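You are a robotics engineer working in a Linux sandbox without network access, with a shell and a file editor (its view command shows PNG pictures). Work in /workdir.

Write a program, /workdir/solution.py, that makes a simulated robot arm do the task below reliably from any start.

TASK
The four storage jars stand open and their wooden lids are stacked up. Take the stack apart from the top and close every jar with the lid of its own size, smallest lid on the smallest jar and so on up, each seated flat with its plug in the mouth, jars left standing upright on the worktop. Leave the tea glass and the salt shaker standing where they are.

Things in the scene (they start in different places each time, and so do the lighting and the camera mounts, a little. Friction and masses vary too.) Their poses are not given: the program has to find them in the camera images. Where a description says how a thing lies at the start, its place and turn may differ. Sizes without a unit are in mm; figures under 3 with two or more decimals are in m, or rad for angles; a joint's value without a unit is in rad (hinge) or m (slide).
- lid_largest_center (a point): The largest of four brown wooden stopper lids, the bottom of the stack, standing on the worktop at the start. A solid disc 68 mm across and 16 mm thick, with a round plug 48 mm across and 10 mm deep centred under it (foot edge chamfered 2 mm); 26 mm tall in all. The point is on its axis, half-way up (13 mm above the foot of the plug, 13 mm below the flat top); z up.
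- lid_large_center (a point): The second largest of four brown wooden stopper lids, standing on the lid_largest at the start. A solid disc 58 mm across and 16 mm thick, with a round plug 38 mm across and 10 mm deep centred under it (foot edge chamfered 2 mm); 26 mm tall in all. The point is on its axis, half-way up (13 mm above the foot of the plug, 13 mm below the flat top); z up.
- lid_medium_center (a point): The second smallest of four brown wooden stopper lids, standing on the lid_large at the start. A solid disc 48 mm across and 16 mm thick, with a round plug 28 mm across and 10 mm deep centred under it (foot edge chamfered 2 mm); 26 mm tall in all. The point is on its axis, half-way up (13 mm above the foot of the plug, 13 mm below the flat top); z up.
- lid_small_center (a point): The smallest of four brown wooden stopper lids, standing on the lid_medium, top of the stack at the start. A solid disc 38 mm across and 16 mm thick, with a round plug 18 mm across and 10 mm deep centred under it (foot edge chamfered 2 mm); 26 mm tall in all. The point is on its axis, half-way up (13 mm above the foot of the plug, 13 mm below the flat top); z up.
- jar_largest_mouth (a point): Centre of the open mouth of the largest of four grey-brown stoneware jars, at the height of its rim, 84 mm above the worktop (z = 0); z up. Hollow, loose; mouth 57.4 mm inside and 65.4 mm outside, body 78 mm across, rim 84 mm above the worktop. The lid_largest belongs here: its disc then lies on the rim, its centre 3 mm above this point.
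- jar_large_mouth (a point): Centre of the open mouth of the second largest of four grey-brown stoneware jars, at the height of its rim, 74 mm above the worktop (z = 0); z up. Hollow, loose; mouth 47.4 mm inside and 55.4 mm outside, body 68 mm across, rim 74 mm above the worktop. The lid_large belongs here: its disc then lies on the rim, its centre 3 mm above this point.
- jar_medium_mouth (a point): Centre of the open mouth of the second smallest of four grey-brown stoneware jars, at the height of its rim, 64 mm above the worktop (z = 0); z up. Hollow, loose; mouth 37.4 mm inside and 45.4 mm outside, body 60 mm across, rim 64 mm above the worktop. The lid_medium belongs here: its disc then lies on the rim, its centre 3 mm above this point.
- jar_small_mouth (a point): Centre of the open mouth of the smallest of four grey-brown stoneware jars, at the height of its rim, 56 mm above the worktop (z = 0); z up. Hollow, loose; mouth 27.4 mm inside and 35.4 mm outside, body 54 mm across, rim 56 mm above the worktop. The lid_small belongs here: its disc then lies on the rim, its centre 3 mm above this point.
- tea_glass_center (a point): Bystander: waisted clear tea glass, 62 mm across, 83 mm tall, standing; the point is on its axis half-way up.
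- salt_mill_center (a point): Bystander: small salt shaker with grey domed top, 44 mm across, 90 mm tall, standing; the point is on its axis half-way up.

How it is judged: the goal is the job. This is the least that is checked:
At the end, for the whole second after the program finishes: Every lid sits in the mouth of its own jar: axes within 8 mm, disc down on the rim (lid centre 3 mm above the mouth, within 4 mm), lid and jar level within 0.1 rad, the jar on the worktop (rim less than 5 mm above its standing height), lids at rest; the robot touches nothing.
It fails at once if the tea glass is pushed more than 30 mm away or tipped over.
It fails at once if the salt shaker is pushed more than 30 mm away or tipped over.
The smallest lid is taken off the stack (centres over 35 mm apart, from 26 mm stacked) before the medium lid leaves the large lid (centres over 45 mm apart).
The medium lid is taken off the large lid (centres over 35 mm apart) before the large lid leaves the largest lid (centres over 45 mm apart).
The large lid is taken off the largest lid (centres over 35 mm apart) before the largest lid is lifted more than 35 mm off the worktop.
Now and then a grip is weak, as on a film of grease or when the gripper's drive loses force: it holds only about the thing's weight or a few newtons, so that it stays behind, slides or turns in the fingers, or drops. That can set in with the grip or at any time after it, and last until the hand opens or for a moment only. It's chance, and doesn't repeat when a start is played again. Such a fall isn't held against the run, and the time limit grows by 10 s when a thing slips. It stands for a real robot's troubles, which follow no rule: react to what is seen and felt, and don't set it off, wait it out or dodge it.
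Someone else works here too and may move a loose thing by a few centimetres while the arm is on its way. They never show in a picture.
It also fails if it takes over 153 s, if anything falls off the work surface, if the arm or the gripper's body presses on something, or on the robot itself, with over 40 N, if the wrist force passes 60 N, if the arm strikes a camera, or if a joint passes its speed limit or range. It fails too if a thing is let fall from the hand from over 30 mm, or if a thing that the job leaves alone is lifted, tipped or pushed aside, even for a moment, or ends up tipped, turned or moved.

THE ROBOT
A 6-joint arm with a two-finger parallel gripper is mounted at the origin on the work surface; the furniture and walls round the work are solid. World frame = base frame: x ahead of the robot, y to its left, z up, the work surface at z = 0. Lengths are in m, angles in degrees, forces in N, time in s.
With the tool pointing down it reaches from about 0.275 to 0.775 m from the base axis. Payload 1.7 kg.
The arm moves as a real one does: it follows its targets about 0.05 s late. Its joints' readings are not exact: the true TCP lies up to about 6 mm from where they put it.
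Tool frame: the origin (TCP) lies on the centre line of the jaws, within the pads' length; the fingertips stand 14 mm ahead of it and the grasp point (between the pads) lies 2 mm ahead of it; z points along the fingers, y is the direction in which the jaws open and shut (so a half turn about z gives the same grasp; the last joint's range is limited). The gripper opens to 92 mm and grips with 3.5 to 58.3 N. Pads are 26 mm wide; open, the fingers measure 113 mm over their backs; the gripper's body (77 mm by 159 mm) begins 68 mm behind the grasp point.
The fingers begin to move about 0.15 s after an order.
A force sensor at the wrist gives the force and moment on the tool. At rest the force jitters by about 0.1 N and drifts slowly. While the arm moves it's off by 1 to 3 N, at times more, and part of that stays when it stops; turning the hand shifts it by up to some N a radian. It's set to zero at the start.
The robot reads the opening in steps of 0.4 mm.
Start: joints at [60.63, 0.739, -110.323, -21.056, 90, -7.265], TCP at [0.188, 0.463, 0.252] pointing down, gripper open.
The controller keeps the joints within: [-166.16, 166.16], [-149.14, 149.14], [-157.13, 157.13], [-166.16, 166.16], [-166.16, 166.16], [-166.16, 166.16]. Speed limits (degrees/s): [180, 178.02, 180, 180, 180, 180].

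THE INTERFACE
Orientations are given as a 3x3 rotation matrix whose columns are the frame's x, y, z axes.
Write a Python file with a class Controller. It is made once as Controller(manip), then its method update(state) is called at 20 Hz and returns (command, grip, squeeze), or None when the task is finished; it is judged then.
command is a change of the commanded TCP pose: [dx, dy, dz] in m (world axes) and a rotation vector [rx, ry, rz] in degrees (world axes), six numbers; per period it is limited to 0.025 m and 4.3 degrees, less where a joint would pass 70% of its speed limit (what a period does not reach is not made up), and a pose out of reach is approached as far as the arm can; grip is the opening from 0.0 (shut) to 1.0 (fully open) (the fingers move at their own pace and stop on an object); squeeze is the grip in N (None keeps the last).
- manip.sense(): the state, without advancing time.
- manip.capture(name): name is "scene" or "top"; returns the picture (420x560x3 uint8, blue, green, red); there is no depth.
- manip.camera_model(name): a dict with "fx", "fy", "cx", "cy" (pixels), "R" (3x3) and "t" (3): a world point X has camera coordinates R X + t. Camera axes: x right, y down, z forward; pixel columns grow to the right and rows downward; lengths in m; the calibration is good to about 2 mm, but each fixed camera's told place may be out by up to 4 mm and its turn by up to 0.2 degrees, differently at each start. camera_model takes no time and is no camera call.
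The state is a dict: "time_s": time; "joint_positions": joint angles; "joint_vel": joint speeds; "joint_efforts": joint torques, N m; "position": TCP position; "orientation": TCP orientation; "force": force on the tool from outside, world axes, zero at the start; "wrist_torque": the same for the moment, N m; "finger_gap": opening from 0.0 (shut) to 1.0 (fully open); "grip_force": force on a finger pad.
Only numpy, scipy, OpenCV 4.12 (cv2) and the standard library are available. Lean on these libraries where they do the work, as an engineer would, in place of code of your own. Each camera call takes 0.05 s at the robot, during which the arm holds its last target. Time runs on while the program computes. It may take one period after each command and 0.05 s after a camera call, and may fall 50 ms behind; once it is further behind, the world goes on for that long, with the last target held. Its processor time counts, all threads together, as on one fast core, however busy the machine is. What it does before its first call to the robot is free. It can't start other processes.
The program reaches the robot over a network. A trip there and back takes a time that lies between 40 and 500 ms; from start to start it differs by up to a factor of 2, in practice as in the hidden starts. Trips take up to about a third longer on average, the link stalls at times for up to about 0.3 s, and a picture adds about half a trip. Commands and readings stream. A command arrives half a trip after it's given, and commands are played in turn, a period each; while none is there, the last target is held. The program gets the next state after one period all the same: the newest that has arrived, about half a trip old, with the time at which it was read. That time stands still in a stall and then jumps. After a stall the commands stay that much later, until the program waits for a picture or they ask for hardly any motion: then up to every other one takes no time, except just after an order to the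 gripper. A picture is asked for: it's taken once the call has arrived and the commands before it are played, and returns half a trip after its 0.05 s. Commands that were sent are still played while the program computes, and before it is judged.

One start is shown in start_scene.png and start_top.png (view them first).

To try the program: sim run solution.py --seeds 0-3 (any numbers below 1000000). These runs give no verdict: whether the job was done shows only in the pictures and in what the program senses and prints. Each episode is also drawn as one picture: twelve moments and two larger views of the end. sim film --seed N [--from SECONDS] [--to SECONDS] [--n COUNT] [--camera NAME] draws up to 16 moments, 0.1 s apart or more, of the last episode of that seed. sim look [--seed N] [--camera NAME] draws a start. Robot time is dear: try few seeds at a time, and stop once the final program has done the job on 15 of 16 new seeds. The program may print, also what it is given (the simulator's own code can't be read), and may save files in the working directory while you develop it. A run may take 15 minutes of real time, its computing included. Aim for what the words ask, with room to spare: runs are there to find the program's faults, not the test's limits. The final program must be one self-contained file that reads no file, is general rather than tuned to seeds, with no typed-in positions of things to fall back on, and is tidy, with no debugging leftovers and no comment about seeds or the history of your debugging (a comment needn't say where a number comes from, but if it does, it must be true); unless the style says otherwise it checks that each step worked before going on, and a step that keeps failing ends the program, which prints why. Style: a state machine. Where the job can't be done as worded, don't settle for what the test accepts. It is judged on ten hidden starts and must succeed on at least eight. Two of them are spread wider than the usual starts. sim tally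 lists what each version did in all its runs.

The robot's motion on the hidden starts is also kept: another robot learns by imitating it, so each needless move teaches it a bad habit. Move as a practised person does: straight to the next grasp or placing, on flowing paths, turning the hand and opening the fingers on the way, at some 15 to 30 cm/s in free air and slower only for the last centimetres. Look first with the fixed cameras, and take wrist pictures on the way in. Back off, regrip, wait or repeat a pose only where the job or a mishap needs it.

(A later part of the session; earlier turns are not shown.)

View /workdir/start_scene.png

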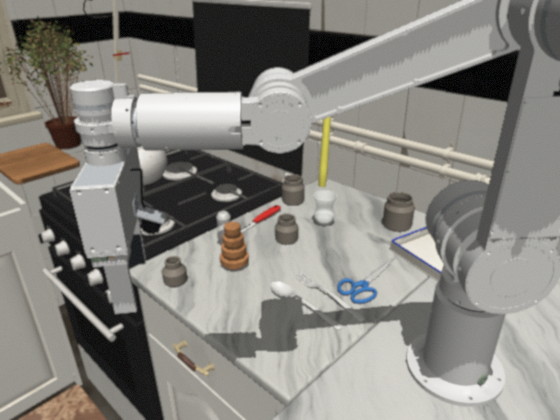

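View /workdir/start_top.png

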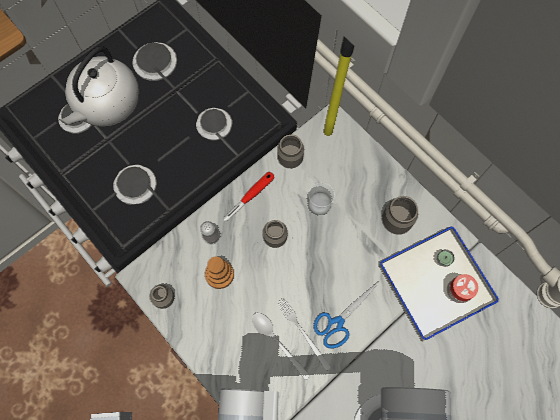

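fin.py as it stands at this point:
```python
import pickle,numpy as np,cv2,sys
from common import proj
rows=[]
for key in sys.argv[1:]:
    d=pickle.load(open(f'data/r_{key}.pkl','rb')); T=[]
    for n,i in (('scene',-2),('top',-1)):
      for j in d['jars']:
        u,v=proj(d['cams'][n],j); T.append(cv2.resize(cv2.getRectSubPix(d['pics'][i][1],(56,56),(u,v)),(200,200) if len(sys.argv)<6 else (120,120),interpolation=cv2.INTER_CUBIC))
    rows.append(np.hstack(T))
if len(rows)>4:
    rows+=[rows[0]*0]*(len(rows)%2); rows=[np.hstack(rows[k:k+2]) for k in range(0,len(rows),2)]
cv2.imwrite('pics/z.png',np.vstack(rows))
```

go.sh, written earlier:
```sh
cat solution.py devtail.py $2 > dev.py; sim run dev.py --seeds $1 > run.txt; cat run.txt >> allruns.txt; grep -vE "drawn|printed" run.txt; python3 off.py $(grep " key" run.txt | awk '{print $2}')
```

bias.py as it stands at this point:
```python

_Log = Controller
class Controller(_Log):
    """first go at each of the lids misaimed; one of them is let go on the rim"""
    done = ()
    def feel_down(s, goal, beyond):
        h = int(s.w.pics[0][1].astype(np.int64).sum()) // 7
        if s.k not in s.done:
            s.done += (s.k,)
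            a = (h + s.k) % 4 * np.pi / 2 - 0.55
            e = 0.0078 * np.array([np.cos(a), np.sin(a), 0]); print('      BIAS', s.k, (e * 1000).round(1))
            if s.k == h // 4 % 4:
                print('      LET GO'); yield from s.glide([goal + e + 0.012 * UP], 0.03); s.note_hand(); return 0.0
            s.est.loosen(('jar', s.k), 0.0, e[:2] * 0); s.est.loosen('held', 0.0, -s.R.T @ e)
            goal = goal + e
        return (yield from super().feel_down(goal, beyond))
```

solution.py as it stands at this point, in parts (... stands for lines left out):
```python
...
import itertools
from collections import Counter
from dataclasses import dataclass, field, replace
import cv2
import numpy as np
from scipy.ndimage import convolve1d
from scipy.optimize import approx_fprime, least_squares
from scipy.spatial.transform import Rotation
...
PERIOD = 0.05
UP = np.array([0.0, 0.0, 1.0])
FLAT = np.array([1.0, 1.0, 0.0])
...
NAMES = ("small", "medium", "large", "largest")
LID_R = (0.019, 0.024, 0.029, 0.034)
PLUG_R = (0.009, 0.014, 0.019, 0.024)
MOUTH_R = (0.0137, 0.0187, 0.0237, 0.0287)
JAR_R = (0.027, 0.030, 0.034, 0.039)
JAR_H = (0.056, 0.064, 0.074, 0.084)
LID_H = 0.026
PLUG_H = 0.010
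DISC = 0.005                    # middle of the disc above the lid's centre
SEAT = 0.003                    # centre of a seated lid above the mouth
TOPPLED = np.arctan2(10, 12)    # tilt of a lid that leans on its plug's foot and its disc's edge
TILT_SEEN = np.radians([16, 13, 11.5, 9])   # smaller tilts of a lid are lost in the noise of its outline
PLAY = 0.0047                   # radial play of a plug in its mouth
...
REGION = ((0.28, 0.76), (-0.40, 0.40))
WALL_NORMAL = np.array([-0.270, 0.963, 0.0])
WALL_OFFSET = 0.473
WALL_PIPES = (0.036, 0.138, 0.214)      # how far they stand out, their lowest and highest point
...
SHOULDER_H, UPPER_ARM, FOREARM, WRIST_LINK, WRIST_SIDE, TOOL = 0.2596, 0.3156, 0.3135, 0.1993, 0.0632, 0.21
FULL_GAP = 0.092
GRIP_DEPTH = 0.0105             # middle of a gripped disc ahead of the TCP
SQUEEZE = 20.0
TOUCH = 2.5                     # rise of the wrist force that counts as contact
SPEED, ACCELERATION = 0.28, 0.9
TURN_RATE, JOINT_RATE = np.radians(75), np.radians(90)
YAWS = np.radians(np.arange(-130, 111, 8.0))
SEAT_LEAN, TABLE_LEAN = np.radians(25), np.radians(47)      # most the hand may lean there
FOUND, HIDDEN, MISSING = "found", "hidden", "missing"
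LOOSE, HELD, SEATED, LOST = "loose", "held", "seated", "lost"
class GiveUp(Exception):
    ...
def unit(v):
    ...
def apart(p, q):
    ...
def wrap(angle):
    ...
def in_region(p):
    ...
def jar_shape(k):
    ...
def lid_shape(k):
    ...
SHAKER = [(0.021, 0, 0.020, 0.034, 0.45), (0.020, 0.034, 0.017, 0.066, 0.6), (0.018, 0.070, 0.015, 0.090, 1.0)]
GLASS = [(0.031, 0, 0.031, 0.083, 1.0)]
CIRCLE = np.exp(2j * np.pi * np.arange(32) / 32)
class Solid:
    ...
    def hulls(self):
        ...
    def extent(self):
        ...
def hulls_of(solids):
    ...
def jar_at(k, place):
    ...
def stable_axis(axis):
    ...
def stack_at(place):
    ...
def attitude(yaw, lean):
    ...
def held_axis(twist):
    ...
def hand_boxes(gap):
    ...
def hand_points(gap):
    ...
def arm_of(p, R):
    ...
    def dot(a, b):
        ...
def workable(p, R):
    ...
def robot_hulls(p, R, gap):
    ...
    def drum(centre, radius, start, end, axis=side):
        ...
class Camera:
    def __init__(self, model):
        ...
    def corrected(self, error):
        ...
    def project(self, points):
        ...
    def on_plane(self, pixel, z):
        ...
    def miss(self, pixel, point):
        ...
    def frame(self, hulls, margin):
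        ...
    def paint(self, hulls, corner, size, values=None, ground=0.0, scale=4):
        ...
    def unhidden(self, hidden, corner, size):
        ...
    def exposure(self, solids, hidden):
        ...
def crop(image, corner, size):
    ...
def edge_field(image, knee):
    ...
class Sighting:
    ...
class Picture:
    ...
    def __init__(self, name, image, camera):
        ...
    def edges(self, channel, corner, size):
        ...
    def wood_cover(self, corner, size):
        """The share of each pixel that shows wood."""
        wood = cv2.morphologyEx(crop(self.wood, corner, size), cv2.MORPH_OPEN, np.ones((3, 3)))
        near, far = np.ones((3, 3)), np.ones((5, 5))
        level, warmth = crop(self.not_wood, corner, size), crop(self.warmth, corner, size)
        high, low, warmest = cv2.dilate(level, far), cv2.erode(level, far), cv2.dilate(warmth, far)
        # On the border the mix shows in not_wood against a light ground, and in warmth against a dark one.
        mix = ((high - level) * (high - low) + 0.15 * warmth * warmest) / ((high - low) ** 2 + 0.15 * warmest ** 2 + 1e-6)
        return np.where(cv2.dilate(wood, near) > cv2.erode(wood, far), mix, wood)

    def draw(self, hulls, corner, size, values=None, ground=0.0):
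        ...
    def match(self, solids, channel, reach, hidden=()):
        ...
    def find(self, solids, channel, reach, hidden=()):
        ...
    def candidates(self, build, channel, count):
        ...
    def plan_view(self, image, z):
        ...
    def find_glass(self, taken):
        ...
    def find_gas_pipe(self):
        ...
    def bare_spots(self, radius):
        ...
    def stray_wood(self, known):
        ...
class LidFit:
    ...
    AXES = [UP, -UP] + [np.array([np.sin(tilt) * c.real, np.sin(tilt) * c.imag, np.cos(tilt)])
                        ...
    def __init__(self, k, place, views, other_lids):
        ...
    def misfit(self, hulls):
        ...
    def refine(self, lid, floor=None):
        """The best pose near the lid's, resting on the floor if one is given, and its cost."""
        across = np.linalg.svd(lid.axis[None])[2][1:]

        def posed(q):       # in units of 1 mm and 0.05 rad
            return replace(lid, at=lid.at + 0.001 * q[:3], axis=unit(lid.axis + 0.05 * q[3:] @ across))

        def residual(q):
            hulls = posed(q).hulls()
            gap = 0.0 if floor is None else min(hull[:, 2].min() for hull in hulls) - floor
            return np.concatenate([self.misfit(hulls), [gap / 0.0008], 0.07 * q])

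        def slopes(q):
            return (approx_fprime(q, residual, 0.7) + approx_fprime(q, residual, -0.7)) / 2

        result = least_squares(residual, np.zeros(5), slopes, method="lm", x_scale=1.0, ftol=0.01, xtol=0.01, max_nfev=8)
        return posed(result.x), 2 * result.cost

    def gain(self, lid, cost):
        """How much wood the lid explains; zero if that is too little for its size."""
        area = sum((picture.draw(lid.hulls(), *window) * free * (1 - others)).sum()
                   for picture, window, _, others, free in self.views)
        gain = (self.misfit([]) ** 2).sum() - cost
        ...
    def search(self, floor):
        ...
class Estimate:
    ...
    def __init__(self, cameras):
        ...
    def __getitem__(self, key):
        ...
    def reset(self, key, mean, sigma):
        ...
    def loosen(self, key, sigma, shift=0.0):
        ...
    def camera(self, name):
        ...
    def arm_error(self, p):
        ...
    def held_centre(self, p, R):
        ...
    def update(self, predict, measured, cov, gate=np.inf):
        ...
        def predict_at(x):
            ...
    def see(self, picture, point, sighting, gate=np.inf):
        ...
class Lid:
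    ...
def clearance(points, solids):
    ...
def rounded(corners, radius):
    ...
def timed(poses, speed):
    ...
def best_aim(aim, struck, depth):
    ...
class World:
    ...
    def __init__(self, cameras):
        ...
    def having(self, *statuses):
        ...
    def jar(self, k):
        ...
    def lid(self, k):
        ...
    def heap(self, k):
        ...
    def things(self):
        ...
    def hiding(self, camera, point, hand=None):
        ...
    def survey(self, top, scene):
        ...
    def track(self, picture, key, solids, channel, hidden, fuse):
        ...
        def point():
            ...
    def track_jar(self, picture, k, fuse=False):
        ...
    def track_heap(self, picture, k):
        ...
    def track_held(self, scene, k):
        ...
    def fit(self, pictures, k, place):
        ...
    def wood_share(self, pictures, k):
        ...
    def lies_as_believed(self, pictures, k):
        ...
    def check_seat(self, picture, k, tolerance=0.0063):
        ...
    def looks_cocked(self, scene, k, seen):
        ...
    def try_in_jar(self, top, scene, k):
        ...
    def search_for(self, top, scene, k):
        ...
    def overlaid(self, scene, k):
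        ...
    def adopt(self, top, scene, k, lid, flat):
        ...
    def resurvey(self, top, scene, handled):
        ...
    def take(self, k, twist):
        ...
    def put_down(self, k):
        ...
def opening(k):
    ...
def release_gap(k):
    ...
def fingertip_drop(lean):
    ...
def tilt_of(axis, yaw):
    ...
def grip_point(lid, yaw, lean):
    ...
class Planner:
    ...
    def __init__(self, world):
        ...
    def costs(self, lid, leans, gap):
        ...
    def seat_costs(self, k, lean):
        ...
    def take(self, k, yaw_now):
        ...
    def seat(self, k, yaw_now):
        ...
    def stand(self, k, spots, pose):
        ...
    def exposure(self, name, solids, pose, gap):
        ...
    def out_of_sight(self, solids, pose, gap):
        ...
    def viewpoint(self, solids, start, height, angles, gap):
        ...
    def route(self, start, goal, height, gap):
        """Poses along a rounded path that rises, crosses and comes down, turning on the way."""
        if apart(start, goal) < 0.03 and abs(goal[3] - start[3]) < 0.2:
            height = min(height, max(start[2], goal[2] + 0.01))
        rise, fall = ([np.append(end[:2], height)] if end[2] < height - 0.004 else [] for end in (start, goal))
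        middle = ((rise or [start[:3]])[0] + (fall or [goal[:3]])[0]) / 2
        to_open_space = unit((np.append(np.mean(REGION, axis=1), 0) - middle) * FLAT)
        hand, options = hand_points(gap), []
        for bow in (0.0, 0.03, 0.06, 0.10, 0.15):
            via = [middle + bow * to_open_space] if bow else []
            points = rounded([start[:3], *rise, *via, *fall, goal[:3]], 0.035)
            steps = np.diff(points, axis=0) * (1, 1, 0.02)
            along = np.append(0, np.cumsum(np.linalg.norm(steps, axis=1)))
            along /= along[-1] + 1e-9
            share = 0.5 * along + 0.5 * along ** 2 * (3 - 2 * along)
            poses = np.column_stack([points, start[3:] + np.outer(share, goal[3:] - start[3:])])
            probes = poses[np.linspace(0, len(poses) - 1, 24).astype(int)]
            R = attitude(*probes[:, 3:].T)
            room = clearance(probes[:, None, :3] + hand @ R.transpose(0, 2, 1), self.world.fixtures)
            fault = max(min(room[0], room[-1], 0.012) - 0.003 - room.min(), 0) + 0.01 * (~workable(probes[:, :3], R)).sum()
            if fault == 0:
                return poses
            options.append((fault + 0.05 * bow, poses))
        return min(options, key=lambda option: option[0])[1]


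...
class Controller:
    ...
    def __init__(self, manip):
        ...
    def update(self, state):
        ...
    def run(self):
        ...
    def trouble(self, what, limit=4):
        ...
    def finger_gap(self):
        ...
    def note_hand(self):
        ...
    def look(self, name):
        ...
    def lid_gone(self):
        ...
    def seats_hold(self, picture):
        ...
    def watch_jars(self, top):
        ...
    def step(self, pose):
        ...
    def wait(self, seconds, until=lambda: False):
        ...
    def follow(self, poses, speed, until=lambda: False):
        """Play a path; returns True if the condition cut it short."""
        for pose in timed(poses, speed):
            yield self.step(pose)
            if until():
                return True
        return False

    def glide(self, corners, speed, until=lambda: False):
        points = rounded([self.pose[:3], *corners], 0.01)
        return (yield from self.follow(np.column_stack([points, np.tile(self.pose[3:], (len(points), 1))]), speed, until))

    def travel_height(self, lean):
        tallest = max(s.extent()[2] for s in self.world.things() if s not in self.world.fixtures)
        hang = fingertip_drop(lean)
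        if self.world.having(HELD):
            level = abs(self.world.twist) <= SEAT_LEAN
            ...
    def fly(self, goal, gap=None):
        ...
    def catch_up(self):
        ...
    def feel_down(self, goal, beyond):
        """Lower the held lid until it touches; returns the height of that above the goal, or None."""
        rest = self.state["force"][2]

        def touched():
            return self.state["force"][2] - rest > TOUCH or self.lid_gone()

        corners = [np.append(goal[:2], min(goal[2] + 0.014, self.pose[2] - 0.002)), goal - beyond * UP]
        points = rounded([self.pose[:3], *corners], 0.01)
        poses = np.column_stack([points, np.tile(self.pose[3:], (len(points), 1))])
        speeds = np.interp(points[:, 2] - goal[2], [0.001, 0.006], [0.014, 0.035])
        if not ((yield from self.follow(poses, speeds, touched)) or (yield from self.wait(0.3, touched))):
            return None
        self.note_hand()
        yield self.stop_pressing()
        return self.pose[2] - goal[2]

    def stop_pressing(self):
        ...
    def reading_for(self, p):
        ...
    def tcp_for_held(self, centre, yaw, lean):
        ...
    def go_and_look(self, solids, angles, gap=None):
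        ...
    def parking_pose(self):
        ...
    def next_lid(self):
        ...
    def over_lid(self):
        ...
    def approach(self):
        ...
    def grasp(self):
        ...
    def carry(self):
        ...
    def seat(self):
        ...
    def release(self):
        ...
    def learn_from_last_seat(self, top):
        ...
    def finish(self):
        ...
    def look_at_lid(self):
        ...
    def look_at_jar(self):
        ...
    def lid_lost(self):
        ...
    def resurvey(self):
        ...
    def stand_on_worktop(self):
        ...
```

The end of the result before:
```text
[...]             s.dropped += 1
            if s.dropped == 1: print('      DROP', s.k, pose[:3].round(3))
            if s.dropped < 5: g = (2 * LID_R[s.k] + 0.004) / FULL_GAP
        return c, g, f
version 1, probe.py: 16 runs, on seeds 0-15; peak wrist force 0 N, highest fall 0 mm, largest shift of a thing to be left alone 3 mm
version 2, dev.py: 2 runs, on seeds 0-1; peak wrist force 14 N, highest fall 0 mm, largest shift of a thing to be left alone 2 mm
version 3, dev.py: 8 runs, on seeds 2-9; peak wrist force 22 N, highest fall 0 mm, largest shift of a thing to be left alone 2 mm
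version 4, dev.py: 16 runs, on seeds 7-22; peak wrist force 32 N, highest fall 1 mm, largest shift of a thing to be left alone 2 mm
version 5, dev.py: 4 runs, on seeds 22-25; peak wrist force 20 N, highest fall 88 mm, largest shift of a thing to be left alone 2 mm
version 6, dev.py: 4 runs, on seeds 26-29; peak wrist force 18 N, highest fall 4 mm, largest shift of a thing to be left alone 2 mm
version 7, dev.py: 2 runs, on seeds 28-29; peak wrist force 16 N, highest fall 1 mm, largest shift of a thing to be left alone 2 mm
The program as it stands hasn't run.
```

```bash
cd /workdir && sed -n 835,905p solution.py; echo ......; sed -n 1198,1500p solution.py; wc -l solution.py
```

```text
        if (flat and stable_axis(lid.axis) @ lid.axis > 0.97) or lid.axis[2] > 0.995:
            lid.axis = stable_axis(lid.axis)
        self.lids[k] = Lid(("lid", k), lid.at[2], lid.axis)
        self.est.reset(("lid", k), lid.at[:2], 0.02)
        for picture in (top, scene):
            seen = Sighting(picture.camera.project(lid.at), 0.4 ** 2 * np.eye(2), 1.0, 1.0)
            self.est.see(picture, lambda: self.lid(k).at, seen)

    def resurvey(self, top, scene, handled):
        """After a mishap: check every jar and lid, and search for the lids that are not in place."""
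        for k in range(4):
            self.track_jar(top, k)
        for k in self.having(SEATED):
            if MISSING in [self.check_seat(picture, k)[0] for picture in (top, scene)]:
                self.lids[k].status = LOST
        loose = self.having(LOOSE)
        for key in {self.lids[k].key for k in loose}:
            heap = [k for k in loose if self.lids[k].key == key]
            self.track_heap(top, max(heap, key=lambda k: top.find(self.heap(k), "wood", 20).quality))
            shares = {k: self.wood_share((top, scene), k) for k in heap}
            gone = [k for k, share in shares.items() if share is not None and share < 0.6]
            for k in heap:      # a lid that is gone has taken those on it along
                if k <= max(gone, default=-1):
                    self.lids[k].status = LOST
        if self.lids[handled].status == LOOSE and not self.lies_as_believed((top, scene), handled):
            self.lids[handled].status = LOST
        for k in self.having(LOST):
            self.try_in_jar(top, scene, k)
        while lost := self.having(LOST):
            fits = [fit for k in lost for fit in self.search_for(top, scene, k) if fit[0] > 0]
            if not fits:
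                raise GiveUp(f"the {NAMES[lost[0]]} lid is nowhere to be seen within reach")
            self.adopt(top, scene, *max(fits, key=lambda fit: fit[0])[1:])

    def take(self, k, twist):
        """Lid k has been gripped: the jaws centre it sideways, otherwise it stays where it was."""
        (p, R, _), lid, est = self.hand, self.lids[k], self.est
        est.reset("held", 0.0, [0.03, 0.0003, 0.03])
        est.update(lambda: (R.T @ (est.held_centre(p, R) - np.append(est[lid.key], lid.z)))[::2],
                   np.zeros(2), np.diag([0.001, 0.0003 if lid.axis[2] == 1 else 0.0015]) ** 2)
        lid.status, lid.felt, self.twist = HELD, False, twist

    def put_down(self, k):
        """The held lid has been stood on the worktop."""
        lid = self.lid(k)
        axis = stable_axis(lid.axis)
        self.lids[k] = Lid(("lid", k), -Solid(lid.shape, np.zeros(3), axis).extent()[1], axis)
        self.est.reset(("lid", k), lid.at[:2], 0.005)


# ---------------------------------------------------------------- choosing how to hold the hand

def opening(k):
    return min(2 * LID_R[k] + 0.026, FULL_GAP)


def release_gap(k):
    return 2 * LID_R[k] + 0.014


def fingertip_drop(lean):
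    """How far the lowest corner of the fingers lies below the TCP."""
    return 0.014 * np.cos(lean) + 0.013 * abs(np.sin(lean))


def tilt_of(axis, yaw):
    """The axis' tilt about the jaw axis, in the sense of the hand's lean."""
    return np.arctan2(-(axis[0] * np.cos(yaw) + axis[1] * np.sin(yaw)), axis[2])


def grip_point(lid, yaw, lean):
......

    def parking_pose(self):
        return np.append(self.home[:3], [max(self.pose[3], np.radians(-50)), 0.0])

    # ---- states of the normal cycle

    def next_lid(self):
        """The smallest lid that is not yet seated goes next."""
        self.target_checked, self.strikes, self.struck = False, 0, []
        loose = self.world.having(LOOSE)
        if not loose:
            return self.finish
        self.k = loose[0]
        return self.approach

    def over_lid(self):
        """Choose how to take the lid; returns the pose just above it."""
        yaw, lean, _ = self.take_as = self.planner.take(self.k, self.pose[3])
        lid = self.world.lid(self.k)
        p = grip_point(lid, yaw, lean)
        p[2] = lid.extent()[2] + 0.010 + fingertip_drop(lean)
        return np.append(self.reading_for(p), [yaw, lean])

    def approach(self):
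        world, k = self.world, self.k
        goal = self.over_lid()
        if not self.target_checked and self.planner.out_of_sight(world.heap(k), goal, opening(k)):
            return self.look_at_lid
        yield from self.fly(goal, opening(k))
        scene = self.look("scene")
        self.catch_up()
        if not self.seats_hold(scene):
            return self.resurvey
        if not (world.track_heap(scene, k) == FOUND or self.target_checked
                or world.track_heap(self.look("top"), k) == FOUND):
            self.trouble("it isn't seen where it was")
            return self.look_at_lid
        return self.grasp

    def grasp(self):
        world, k, rest = self.world, self.k, self.state["force"]
        yaw, lean, twist = self.take_as
        goal = self.reading_for(grip_point(world.lid(k), yaw, lean))
        corners = [np.append(goal[:2], (goal[2] + 2 * self.pose[2]) / 3), goal]
        if (yield from self.glide(corners, 0.08, lambda: self.state["force"][2] - rest[2] > 6.0)):
            yield self.stop_pressing()
            self.trouble("the hand met something on the way down")
            return self.resurvey
        self.gap = 0.0
        yield from self.wait(0.1)
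        top = self.look("top")      # taken while the fingers close
        self.watch_jars(top)
        self.learn_from_last_seat(top)
        seats_hold = self.seats_hold(top)
        closed = yield from self.wait(2.0, lambda: self.finger_gap < 2 * LID_R[k] + 0.002)
        if not closed:
            self.trouble("the fingers didn't close on it")
        if not (closed and seats_hold):
            self.gap = opening(k)
            yield from self.wait(0.6)
            return self.resurvey
        self.note_hand()
        world.take(k, twist)
        self.target_checked = False
        return self.carry

    def carry(self):
        world, k = self.world, self.k
        if abs(world.twist) > SEAT_LEAN:
            return self.stand_on_worktop
        angles = self.seat_yaw, _ = self.planner.seat(k, self.pose[3]), world.twist
        goal = np.append(self.tcp_for_held(world.jar(k).at + (SEAT + PLUG_H + 0.009) * UP, *angles), angles)
        if not self.target_checked and self.planner.out_of_sight([world.jar(k)], goal, 2 * LID_R[k]):
            return self.look_at_jar
        if not (yield from self.fly(goal)):
            return self.lid_lost
        scene = self.look("scene")
        self.catch_up()
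        if self.lid_gone():
            return self.lid_lost
        world.track_held(scene, k)
        if world.twist != angles[1]:
            self.trouble("it has turned in the fingers")
            return self.carry
        if not (world.track_jar(scene, k) == FOUND or self.target_checked
                or world.track_jar(self.look("top"), k) == FOUND):
            self.trouble("its jar isn't seen where it was")
            return self.look_at_jar
        return self.seat

    def seat(self):
        world, k = self.world, self.k
        aim = world.jar(k).at + SEAT * UP
        if self.struck:
            aim = best_aim(aim, self.struck, unit((aim - self.est.told["scene"].origin) * FLAT))
        touch = yield from self.feel_down(self.tcp_for_held(aim, *self.pose[3:]), 0.004)
        if self.lid_gone():
            return self.lid_lost
        if touch is not None and touch < 0.0055:
            p, R, _ = world.hand
            self.est.update(lambda: self.est.held_centre(p, R)[2], aim[2], 0.0008 ** 2, 4.0)
            self.last_seated = k, p, R
            world.lids[k].felt = not self.strikes and touch < 0.003
            return self.release

        # Touched too early, or not at all as with a weak grip: see how high the lid is.
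        scene = self.look("scene")
        self.est.loosen("held", [0.002, 0.001, 0.005 if touch is None else 0.0015])
        seen = world.track_held(scene, k)
        down = world.lid(k).at[2] < aim[2] + 0.0035 and apart(world.lid(k).at, world.jar(k).at) < 0.007
        if down and (touch is None or (seen and self.strikes >= (1 if touch < 0.007 else 2))):
            return self.release
        self.trouble("its plug met the rim", limit=8)
        self.struck.append(world.lid(k).at)
        self.strikes += 1
        if self.strikes > 3:
            return self.stand_on_worktop
        if self.strikes == 2 or world.track_jar(scene, k) != FOUND:
            return self.look_at_jar
        if world.twist != self.pose[4]:
            return self.carry
        yield from self.glide([self.pose[:3] + 0.008 * UP], 0.05)
        yield from self.wait(0.2)
        return self.seat

    def release(self):
        world, k = self.world, self.k
        self.gap = release_gap(k)
        yield from self.wait(PERIOD)
        top = self.look("top")      # taken while the fingers open
        world.lids[k].status = SEATED
        self.confirmed.discard(k)
        self.watch_jars(top)
        for j in world.having(LOOSE)[:1]:
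            world.track_heap(top, j)
        if not (yield from self.wait(2.0, lambda: self.finger_gap > self.gap - 0.008)):
            raise GiveUp("the fingers don't open")
        return self.next_lid()

    def learn_from_last_seat(self, top):
        """Where the last lid came to lie tells where the arm really was."""
        if self.last_seated:
            (k, p, R), self.last_seated = self.last_seated, None
            verdict, seen = self.world.check_seat(top, k)
            if verdict == FOUND and seen.quality > 0.8:
                seen.cov = seen.cov + 0.5 ** 2 * np.eye(2)
                self.est.see(top, lambda: self.est.held_centre(p, R), seen, 3.0)

    def finish(self):
        """Lift the hand clear, and end once every lid has been seen in its jar."""
        world = self.world
        yield from self.glide([self.pose[:3] + 0.05 * UP], SPEED)
        if not self.seats_hold(self.look("scene")):
            return self.resurvey
        for k in range(4):
            if k in self.confirmed:
                continue
            top = yield from self.go_and_look([world.lid(k)], self.pose[3:])
            self.watch_jars(top)
            if not all(self.seats_hold(picture) for picture in (top, self.look("scene"))):
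                return self.resurvey
            if k not in self.confirmed and world.check_seat(top, k)[0] != FOUND:
                return self.resurvey
        return None

    # ---- states for hidden things and mishaps

    def look_at_lid(self):
        """The scene camera can't vouch for the lid's place, so ask the top camera."""
        top = yield from self.go_and_look(self.world.heap(self.k), self.take_as[:2], opening(self.k))
        self.watch_jars(top)
        if self.world.track_heap(top, self.k) == MISSING:
            self.trouble("it isn't found from above")
            return self.resurvey
        self.target_checked = True
        return self.approach

    def look_at_jar(self):
        """The same for the jar, with the lid in the hand."""
        world, k = self.world, self.k
        before = world.jar(k).at
        top = yield from self.go_and_look([world.jar(k)], (self.seat_yaw, world.twist))
        if top is None:
            return self.lid_lost
        if self.watch_jars(top)[k] != FOUND:
            self.trouble("its jar isn't found from above", limit=2)
            if not (yield from self.fly(self.parking_pose())):
                return self.lid_lost
            if self.watch_jars(self.look("top"))[k] != FOUND:
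                raise GiveUp(f"the {NAMES[k]} jar is not to be found")
        if apart(world.jar(k).at, before) > 0.003:
            self.struck = []
        self.target_checked = True
        return self.carry

    def lid_lost(self):
        """The fingers have closed on nothing. If the lid merely stayed behind, take it again."""
        world, k = self.world, self.k
        self.trouble("it slipped from the fingers")
        self.gap = opening(k)
        world.lids[k].status = LOOSE
        yield from self.wait(0.3)
        if apart(self.pose, world.lid(k).at) < 0.08 and world.lies_as_believed([self.look("scene")], k):
            return self.next_lid()
        return self.resurvey

    def resurvey(self):
        """Move out of the cameras' way and find out how things lie."""
        self.last_seated = None
        yield from self.fly(self.parking_pose(), opening(self.k))
        self.overview, scene = self.look("top"), self.look("scene")
        self.catch_up()
        self.world.resurvey(self.overview, scene, self.k)
        self.confirmed = set(self.world.having(SEATED))
        return self.next_lid() if self.world.having(LOOSE) else None

    def stand_on_worktop(self):
        """Stand the held lid on a free spot, turned as far toward upright as may be, to grip it anew."""
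        world, k = self.world, self.k
        self.trouble("it is stood on the worktop for a new grip", limit=5)
        centre, *angles = self.planner.stand(k, self.overview.bare_spots(LID_R[k] + 0.008), self.pose)
        goal = self.tcp_for_held(centre, *angles)
        if not (yield from self.fly(np.append(goal + 0.018 * UP, angles))):
            return self.lid_lost
        yield from self.wait(0.25)
        yield from self.feel_down(goal, 0.008)
        self.note_hand()
        world.put_down(k)
        self.gap = opening(k)
        yield from self.wait(0.5)
        top = yield from self.go_and_look([world.lid(k)], (angles[0], 0.0))
        if world.track_heap(top, k) != FOUND or not world.lies_as_believed((top, self.look("scene")), k):
            return self.resurvey
        return self.next_lid()
1431 solution.py
```

```bash
cd /workdir && sed -i 's/s.note_hand(); return 0.0$/s.note_hand(); return 0.004/' bias.py && bash go.sh 28-29 bias.py; bash go.sh 23-24 drop.py
```

```text
seed 28: ran (45.51 s, 1.33 s of it while the program computed)
  peaks (forces smoothed over 0.04 s; joint_speed as a share of its limit): {'wrist_N': 14.92, 'joint_speed': 0.49}
          take 0 [-50.   0.   0.]
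          BIAS 0 [4.1 6.6 0. ]
          touch 0 t=7.4 8.7
    7.6 s, small lid: its plug met the rim
          touch 0 t=9.4 -0.2
          take 1 [-26.   0.   0.]
          BIAS 1 [-6.6  4.1  0. ]
          touch 1 t=15.2 8.5
    15.3 s, medium lid: its plug met the rim
          touch 1 t=17.1 -0.5
          take 2 [-26.   0.   0.]
          BIAS 2 [-4.1 -6.6  0. ]
          LET GO
          take 3 [-26.   0.   0.]
          check_seat scene 2 missing [ 2.6 -3.6] q0.75
    24.4 s, largest lid: the large lid doesn't look seated
          check_seat scene 2 missing [ 2.2 -3.2] q0.73
          wood_share 3 0.9178944230079651
          wood_share 3 0.9178944230079651
          lies_as_believed 3 True
          check_seat scene 2 missing [ 2.2 -3.2] q0.73
          search (np.float64(0.0257),) [0.504 0.135 0.037] [-0.   -0.01 -1.  ] 0
          search (0.0,) [0.359 0.229 0.034] [ 0.23  0.92 -0.33] 0
          adopt 2 loose [0.3459 0.2308 0.0836] [0.16 0.22 0.96]
          take 2 [38. -7.  8.]
          touch 2 t=33.1 3.5
          track top ('jar', 1) missing
          take 3 [-26.   0.   0.]
          BIAS 3 [ 6.6 -4.1  0. ]
          touch 3 t=39.6 -0.4
          track top ('jar', 3) missing
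    All four jars are closed.
    end at 40.7
    key 80671649 slow [0.8, 0.09, 1.21]
seed 29: ran (56.8 s, 1.04 s of it while the program computed)
  peaks (forces smoothed over 0.04 s; joint_speed as a share of its limit): {'wrist_N': 18.13, 'joint_speed': 0.57}
          take 0 [-26.   0.   0.]
          BIAS 0 [ 6.6 -4.1  0. ]
          touch 0 t=6.7 8.5
    6.8 s, small lid: its plug met the rim
          track scene ('jar', 0) missing
          look_at_jar 6.8
          touch 0 t=9.9 11.0
    10.1 s, small lid: its plug met the rim
          look_at_jar 10.1
          touch 0 t=13.3 2.1
          take 1 [-18.   0.   0.]
          BIAS 1 [4.1 6.6 0. ]
          touch 1 t=18.9 8.9
    19.1 s, medium lid: its plug met the rim
          touch 1 t=20.7 3.5
          take 2 [-26.   0.   0.]
          BIAS 2 [-6.6  4.1  0. ]
          LET GO
          take 3 [-26.   0.   0.]
          BIAS 3 [-4.1 -6.6  0. ]
          touch 3 t=33.7 8.6
    33.9 s, largest lid: its plug met the rim
          touch 3 t=35.2 9.3
    35.4 s, largest lid: its plug met the rim
          look_at_jar 35.4
          touch 3 t=38.1 7.5
    38.3 s, largest lid: its plug met the rim
          touch 3 t=39.8 4.8
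          check_seat scene 2 missing [1.4 2.9] q0.90
    41.1 s, largest lid: the large lid doesn't look seated
          check_seat scene 2 missing [1.2 3. ] q0.89
          check_seat scene 2 missing [1.2 3. ] q0.89
          search (0.0,) [ 0.488 -0.081  0.021] [ 0.38 -0.33  0.86] 254
          adopt 2 loose [ 0.4716 -0.069   0.0814] [ 0.37 -0.13  0.92]
          take 2 [-26. -23.   0.]
          touch 2 t=51.1 -0.4
    All four jars are closed.
    end at 52.1
    key 80179068 slow [0.8, 0.1, 0.09, 0.1, 0.75]
2 run
80671649 depth,left: (-4.1,+2.5)q1.1 (-1.4,+0.5)q1.2 (-0.7,-2.6)q1.1 (+7.8,-0.9)q1.1
80179068 depth,left: (-3.5,+1.0)q1.2 (+0.3,+0.9)q1.2 (+0.4,+0.4)q1.2 (-1.3,-1.2)q1.1
seed 23: ran (63.51 s, 1.26 s of it while the program computed)
  peaks (forces smoothed over 0.04 s; joint_speed as a share of its limit): {'wrist_N': 15.66, 'joint_speed': 0.46}; upsets: ['jar_largest was moved 27 mm at 6.4 s']
          take 0 [-26.   0.   0.]
          touch 0 t=9.5 None
          take 1 [-34.   0.   0.]
          touch 1 t=16.6 -0.2
          take 2 [-34.   0.   0.]
          DROP 2 [ 0.51  -0.131  0.136]
    21.1 s, large lid: it slipped from the fingers
          wood_share 2 0.0
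          wood_share 3 0.9252864122390747
          check_seat top 2 missing [-14.6   9.4] q0.00
          search (np.float64(0.0257),) [ 0.423 -0.174  0.037] [-0.  0. -1.] 0
          search (0.0,) [ 0.501 -0.152  0.014] [-0.06  0.02 -1.  ] 632
          adopt 2 loose [ 0.5011 -0.1521  0.0142] [-0. -0. -1.]
          take 2 [-130.  -47.  133.]
    30.1 s, large lid: it is stood on the worktop for a new grip
          stand [0.408 0.16  0.029] [-74.  43.]
          touch 2 t=34.4 -2.3
          wood_share 2 0.8972461819648743
          lies_as_believed 2 True
          take 2 [-74. -47.  43.]
    39.5 s, large lid: it is stood on the worktop for a new grip
          stand [0.408 0.112 0.013] [-58.  43.]
          touch 2 t=43.2 -0.2
          wood_share 2 0.9167365431785583
          lies_as_believed 2 True
          take 2 [-34.   0.   0.]
          touch 2 t=51.3 -1.1
          take 3 [-34.   0.   0.]
          touch 3 t=58.6 -0.2
    All four jars are closed.
    end at 59.7
    key 70003458 slow [0.94, 1.16, 0.1, 0.12, 0.12]
seed 24: ran (73.16 s, 1.22 s of it while the program computed)
  peaks (forces smoothed over 0.04 s; joint_speed as a share of its limit): {'wrist_N': 29.96, 'joint_speed': 0.56}; upsets: ['jar_largest was moved 35 mm at 2.0 s']
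          take 0 [-18.   0.   0.]
          track top ('jar', 3) missing
          touch 0 t=7.6 None
          take 1 [-26.   0.   0.]
          DROP 1 [0.511 0.247 0.136]
    12.8 s, medium lid: it slipped from the fingers
          wood_share 1 0.032606031745672226
          wood_share 2 0.9142542481422424
          wood_share 3 0.9240667819976807
          check_seat top 1 missing [-16.6 -16.6] q0.00
          search (np.float64(0.051699999999999996),) [0.506 0.334 0.069] [ 0.34 -0.52  0.78] 0
          search (0.0,) [0.463 0.095 0.015] [-0.09  0.03 -1.  ] 531
          adopt 1 loose [0.4627 0.0946 0.0146] [-0. -0. -1.]
          take 1 [  22.    0. -180.]
    20.4 s, medium lid: it is stood on the worktop for a new grip
          stand [ 0.344 -0.064  0.013] [102.   0.]
          touch 1 t=24.3 0.3
          wood_share 1 0.8856496810913086
          lies_as_believed 1 True
          take 1 [ 102.   47. -133.]
    29.4 s, medium lid: it is stood on the worktop for a new grip
          stand [ 0.344 -0.064  0.024] [102. -43.]
          touch 1 t=32.9 -3.8
          wood_share 1 0.8590256571769714
          lies_as_believed 1 True
          take 1 [102.  47. -43.]
    38.8 s, medium lid: it is stood on the worktop for a new grip
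          stand [ 0.344 -0.064  0.013] [-34. -43.]
          touch 1 t=43.2 -3.5
          wood_share 1 0.8861500024795532
          lies_as_believed 1 True
          take 1 [-42.   0.   0.]
          touch 1 t=51.6 -1.2
          take 2 [-58.   8.   8.]
          touch 2 t=60.5 -0.2
          take 3 [-18.   0.   0.]
          touch 3 t=67.9 2.1
    All four jars are closed.
    end at 69.0
    key 73474313 slow [0.9, 1.08, 0.12, 0.14, 0.13, 0.1]
2 run
70003458 depth,left: (+0.4,+0.6)q1.1 (+1.5,+0.7)q1.1 (-0.1,-0.3)q1.2 (-0.2,+0.5)q1.2
73474313 depth,left: (-0.9,+2.9)q1.0 (-0.7,+0.7)q1.1 (-0.8,+0.2)q1.1 (+0.2,+0.3)q1.1
```

```bash
cd /workdir && python3 fin.py 80671649 80179068 70003458 73474313; python3 -m pyflakes solution.py; awk 'length>120{print FILENAME": "FNR": "length}' solution.py; python3 - <<'E'
import re,ast,collections
s=open('solution.py').read()
t=ast.parse(s)
names=set()
for n in ast.walk(t):
    if isinstance(n,(ast.FunctionDef,ast.ClassDef)): names.add(n.name)
    elif isinstance(n,ast.Name) and isinstance(n.ctx,ast.Store): names.add(n.id)
    elif isinstance(n,ast.Attribute) and isinstance(n.ctx,ast.Store): names.add(n.attr)
    elif isinstance(n,ast.arg): names.add(n.arg)
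    elif isinstance(n,ast.alias): names.add(n.asname or n.name)
print([n for n in names if len(re.findall(r'\b'+n+r'\b',s))<2])
E
```

View /workdir/pics/z.png

```text
solution.py: 323: 122
solution.py: 468: 121
solution.py: 1022: 123
solution.py: 1133: 122
['Controller', '__getitem__']
```

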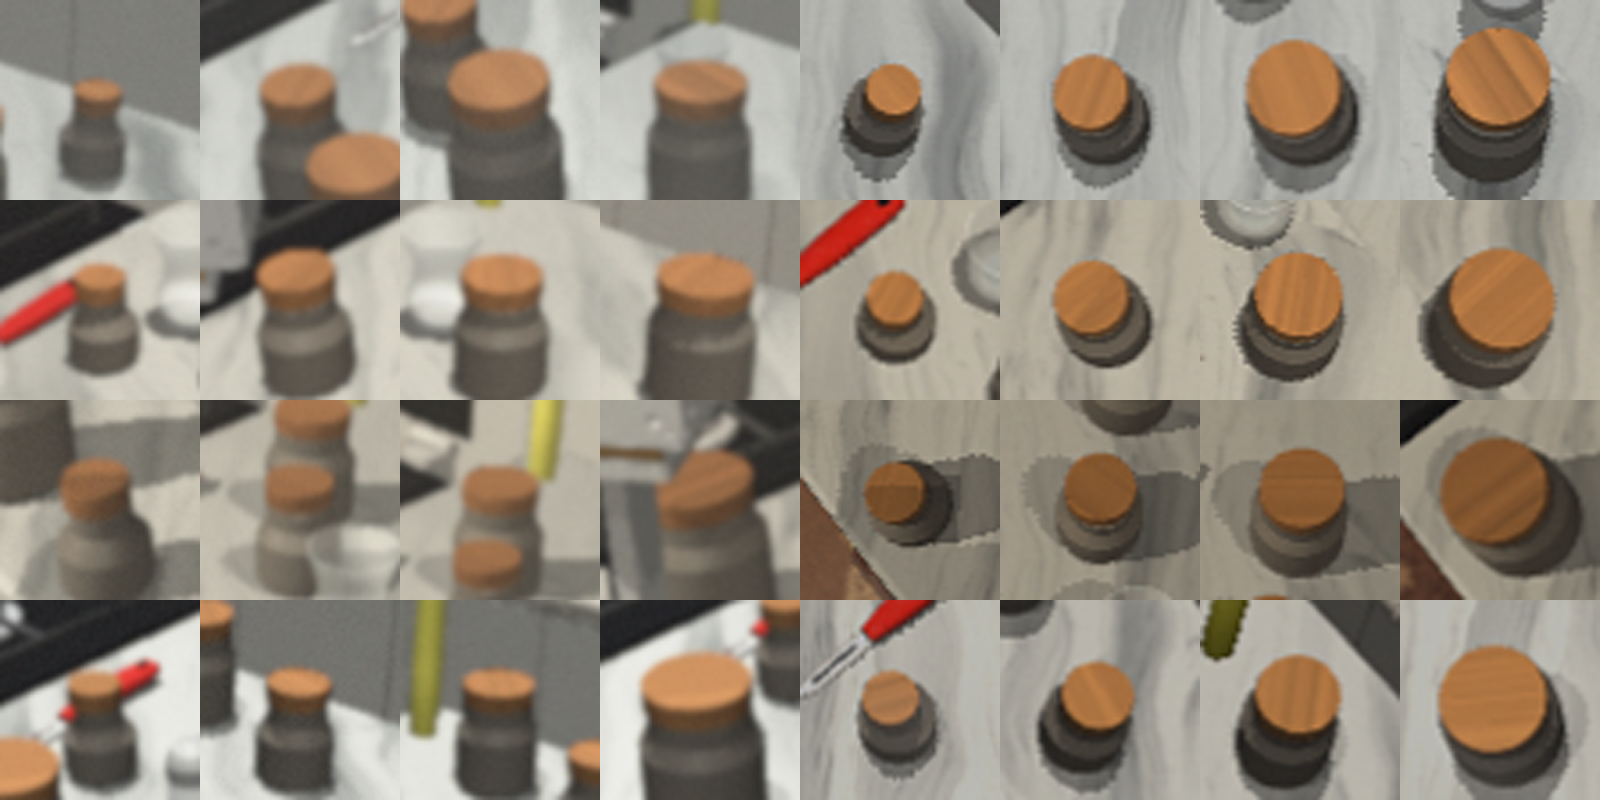

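```bash
cd /workdir && cat > e9.py <<'E'
s=open('solution.py').read()
def rep(a,b):
    global s
    assert s.count(a)==1,a
    s=s.replace(a,b)
rep("""        mix = ((high - level) * (high - low) + 0.15 * warmth * warmest) / ((high - low) ** 2 + 0.15 * warmest ** 2 + 1e-6)
""","""        span = high - low
        mix = ((high - level) * span + 0.15 * warmth * warmest) / (span ** 2 + 0.15 * warmest ** 2 + 1e-6)
""")
rep("""        result = least_squares(residual, np.zeros(5), slopes, method="lm", x_scale=1.0, ftol=0.01, xtol=0.01, max_nfev=8)
        return posed(result.x), 2 * result.cost
""","""        best = least_squares(residual, np.zeros(5), slopes, method="lm", x_scale=1.0, ftol=0.01, xtol=0.01, max_nfev=8)
        return posed(best.x), 2 * best.cost
""")
rep("""            fault = max(min(room[0], room[-1], 0.012) - 0.003 - room.min(), 0) + 0.01 * (~workable(probes[:, :3], R)).sum()
""","""            squeezed = max(min(room[0], room[-1], 0.012) - 0.003 - room.min(), 0)
            fault = squeezed + 0.01 * (~workable(probes[:, :3], R)).sum()
""")
rep("""    def glide(self, corners, speed, until=lambda: False):
        points = rounded([self.pose[:3], *corners], 0.01)
        return (yield from self.follow(np.column_stack([points, np.tile(self.pose[3:], (len(points), 1))]), speed, until))
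""","""    def path_through(self, corners):
        \"\"\"Poses from here through the corners, without turning the hand.\"\"\"
        points = rounded([self.pose[:3], *corners], 0.01)
        return np.column_stack([points, np.tile(self.pose[3:], (len(points), 1))])

    def glide(self, corners, speed, until=lambda: False):
        return (yield from self.follow(self.path_through(corners), speed, until))
""")
rep("""        corners = [np.append(goal[:2], min(goal[2] + 0.014, self.pose[2] - 0.002)), goal - beyond * UP]
        points = rounded([self.pose[:3], *corners], 0.01)
        poses = np.column_stack([points, np.tile(self.pose[3:], (len(points), 1))])
        speeds = np.interp(points[:, 2] - goal[2], [0.001, 0.006], [0.014, 0.035])
""","""        above = np.append(goal[:2], min(goal[2] + 0.014, self.pose[2] - 0.002))
        poses = self.path_through([above, goal - beyond * UP])
        speeds = np.interp(poses[:, 2] - goal[2], [0.001, 0.006], [0.014, 0.035])
""")
open('solution.py','w').write(s)
E
python3 e9.py; python3 -m pyflakes solution.py; awk 'length>120' solution.py; sed -n 555,562p solution.py; sim run solution.py --seeds 100-103 | tee final.txt
```

```text
    def see(self, picture, point, sighting, gate=np.inf):
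        """Fuse a sighting of point(), and bring the picture's camera up to date."""
        fused = self.update(lambda: self.camera(picture.name).project(point()), sighting.pixel, sighting.cov, gate)
        picture.camera = self.camera(picture.name)
        return fused


@dataclass
seed 100: ran (34.12 s, 0.33 s of it while the program computed)
  peaks (forces smoothed over 0.04 s; joint_speed as a share of its limit): {'wrist_N': 12.28, 'joint_speed': 0.26}
  printed:
    All four jars are closed.
seed 101: ran (31.47 s, 0.55 s of it while the program computed)
  peaks (forces smoothed over 0.04 s; joint_speed as a share of its limit): {'wrist_N': 11.34, 'joint_speed': 0.31}
  printed:
    All four jars are closed.
seed 102: ran (34.78 s, 0.47 s of it while the program computed)
  peaks (forces smoothed over 0.04 s; joint_speed as a share of its limit): {'wrist_N': 18.92, 'joint_speed': 0.31}; upsets: ['jar_largest was moved 26 mm at 2.5 s']
  printed:
    26.6 s, largest lid: it slipped from the fingers
    All four jars are closed.
seed 103: ran (32.43 s, 0.49 s of it while the program computed)
  peaks (forces smoothed over 0.04 s; joint_speed as a share of its limit): {'wrist_N': 11.32, 'joint_speed': 0.39}; upsets: ['jar_largest was moved 18 mm at 3.1 s']
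  printed:
    All four jars are closed.
seed 100 drawn, picture: /workdir/pics/film_60_100.png
seed 101 drawn, picture: /workdir/pics/film_60_101.png
seed 102 drawn, picture: /workdir/pics/film_60_102.png
seed 103 drawn, picture: /workdir/pics/film_60_103.png
4 run
```

View /workdir/pics/film_60_102.png

```bash
cd /workdir && python3 -c "
import cv2;print(cv2.imread('pics/film_60_102.png').shape)"; sim film --help
```

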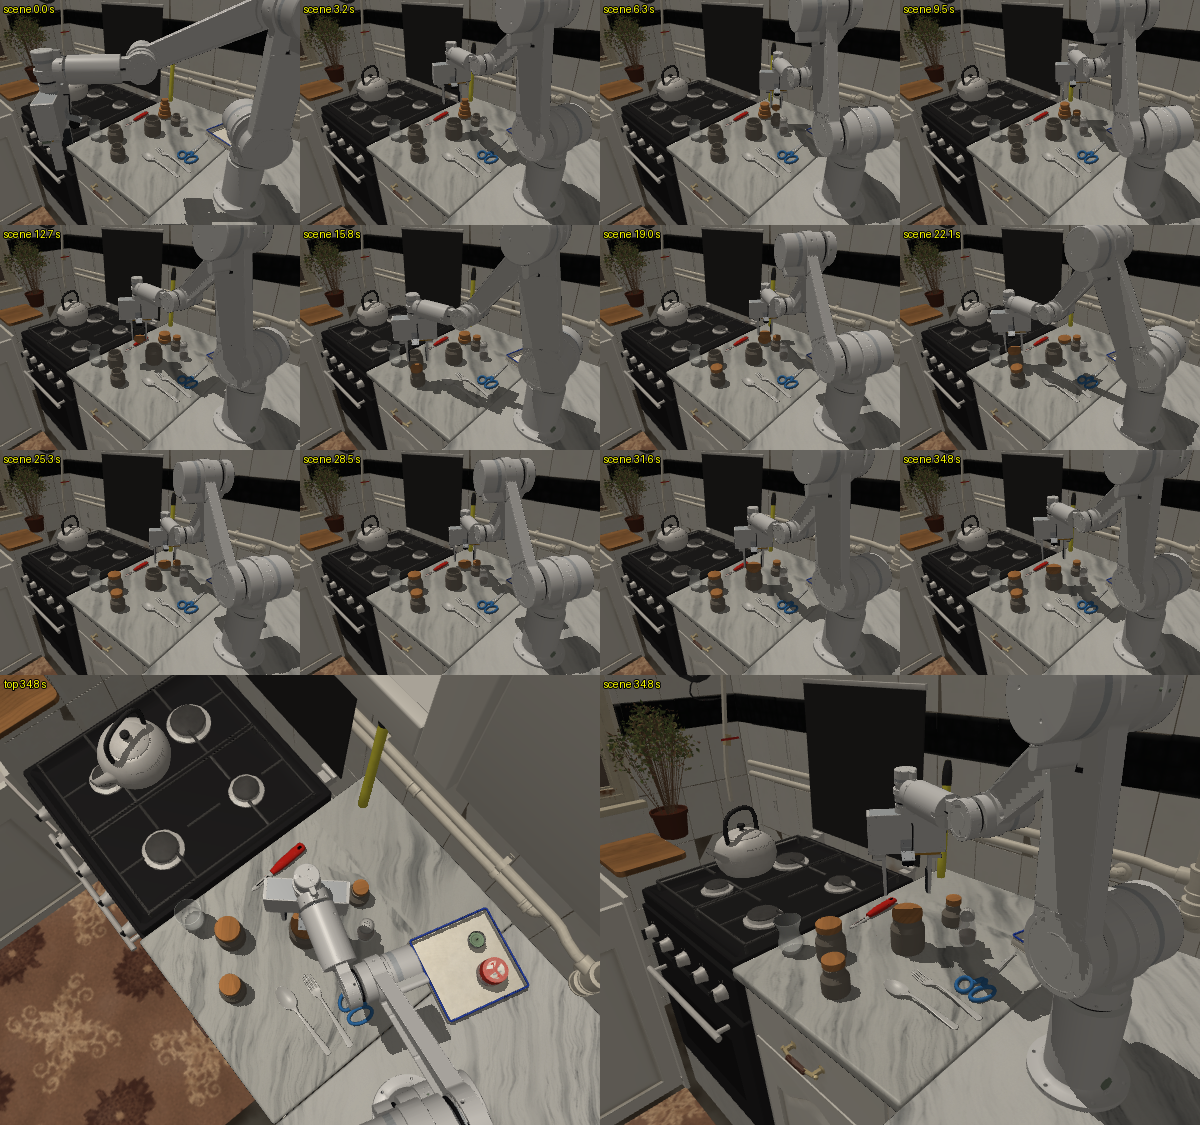

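```text
(1125, 1200, 3)
usage: sim film [-h] [--seed SEED] [--from START] [--to STOP] [--n N]
                [--camera CAMERA]

options:
  -h, --help       show this help message and exit
  --seed SEED
  --from START
  --to STOP
  --n N
  --camera CAMERA
```

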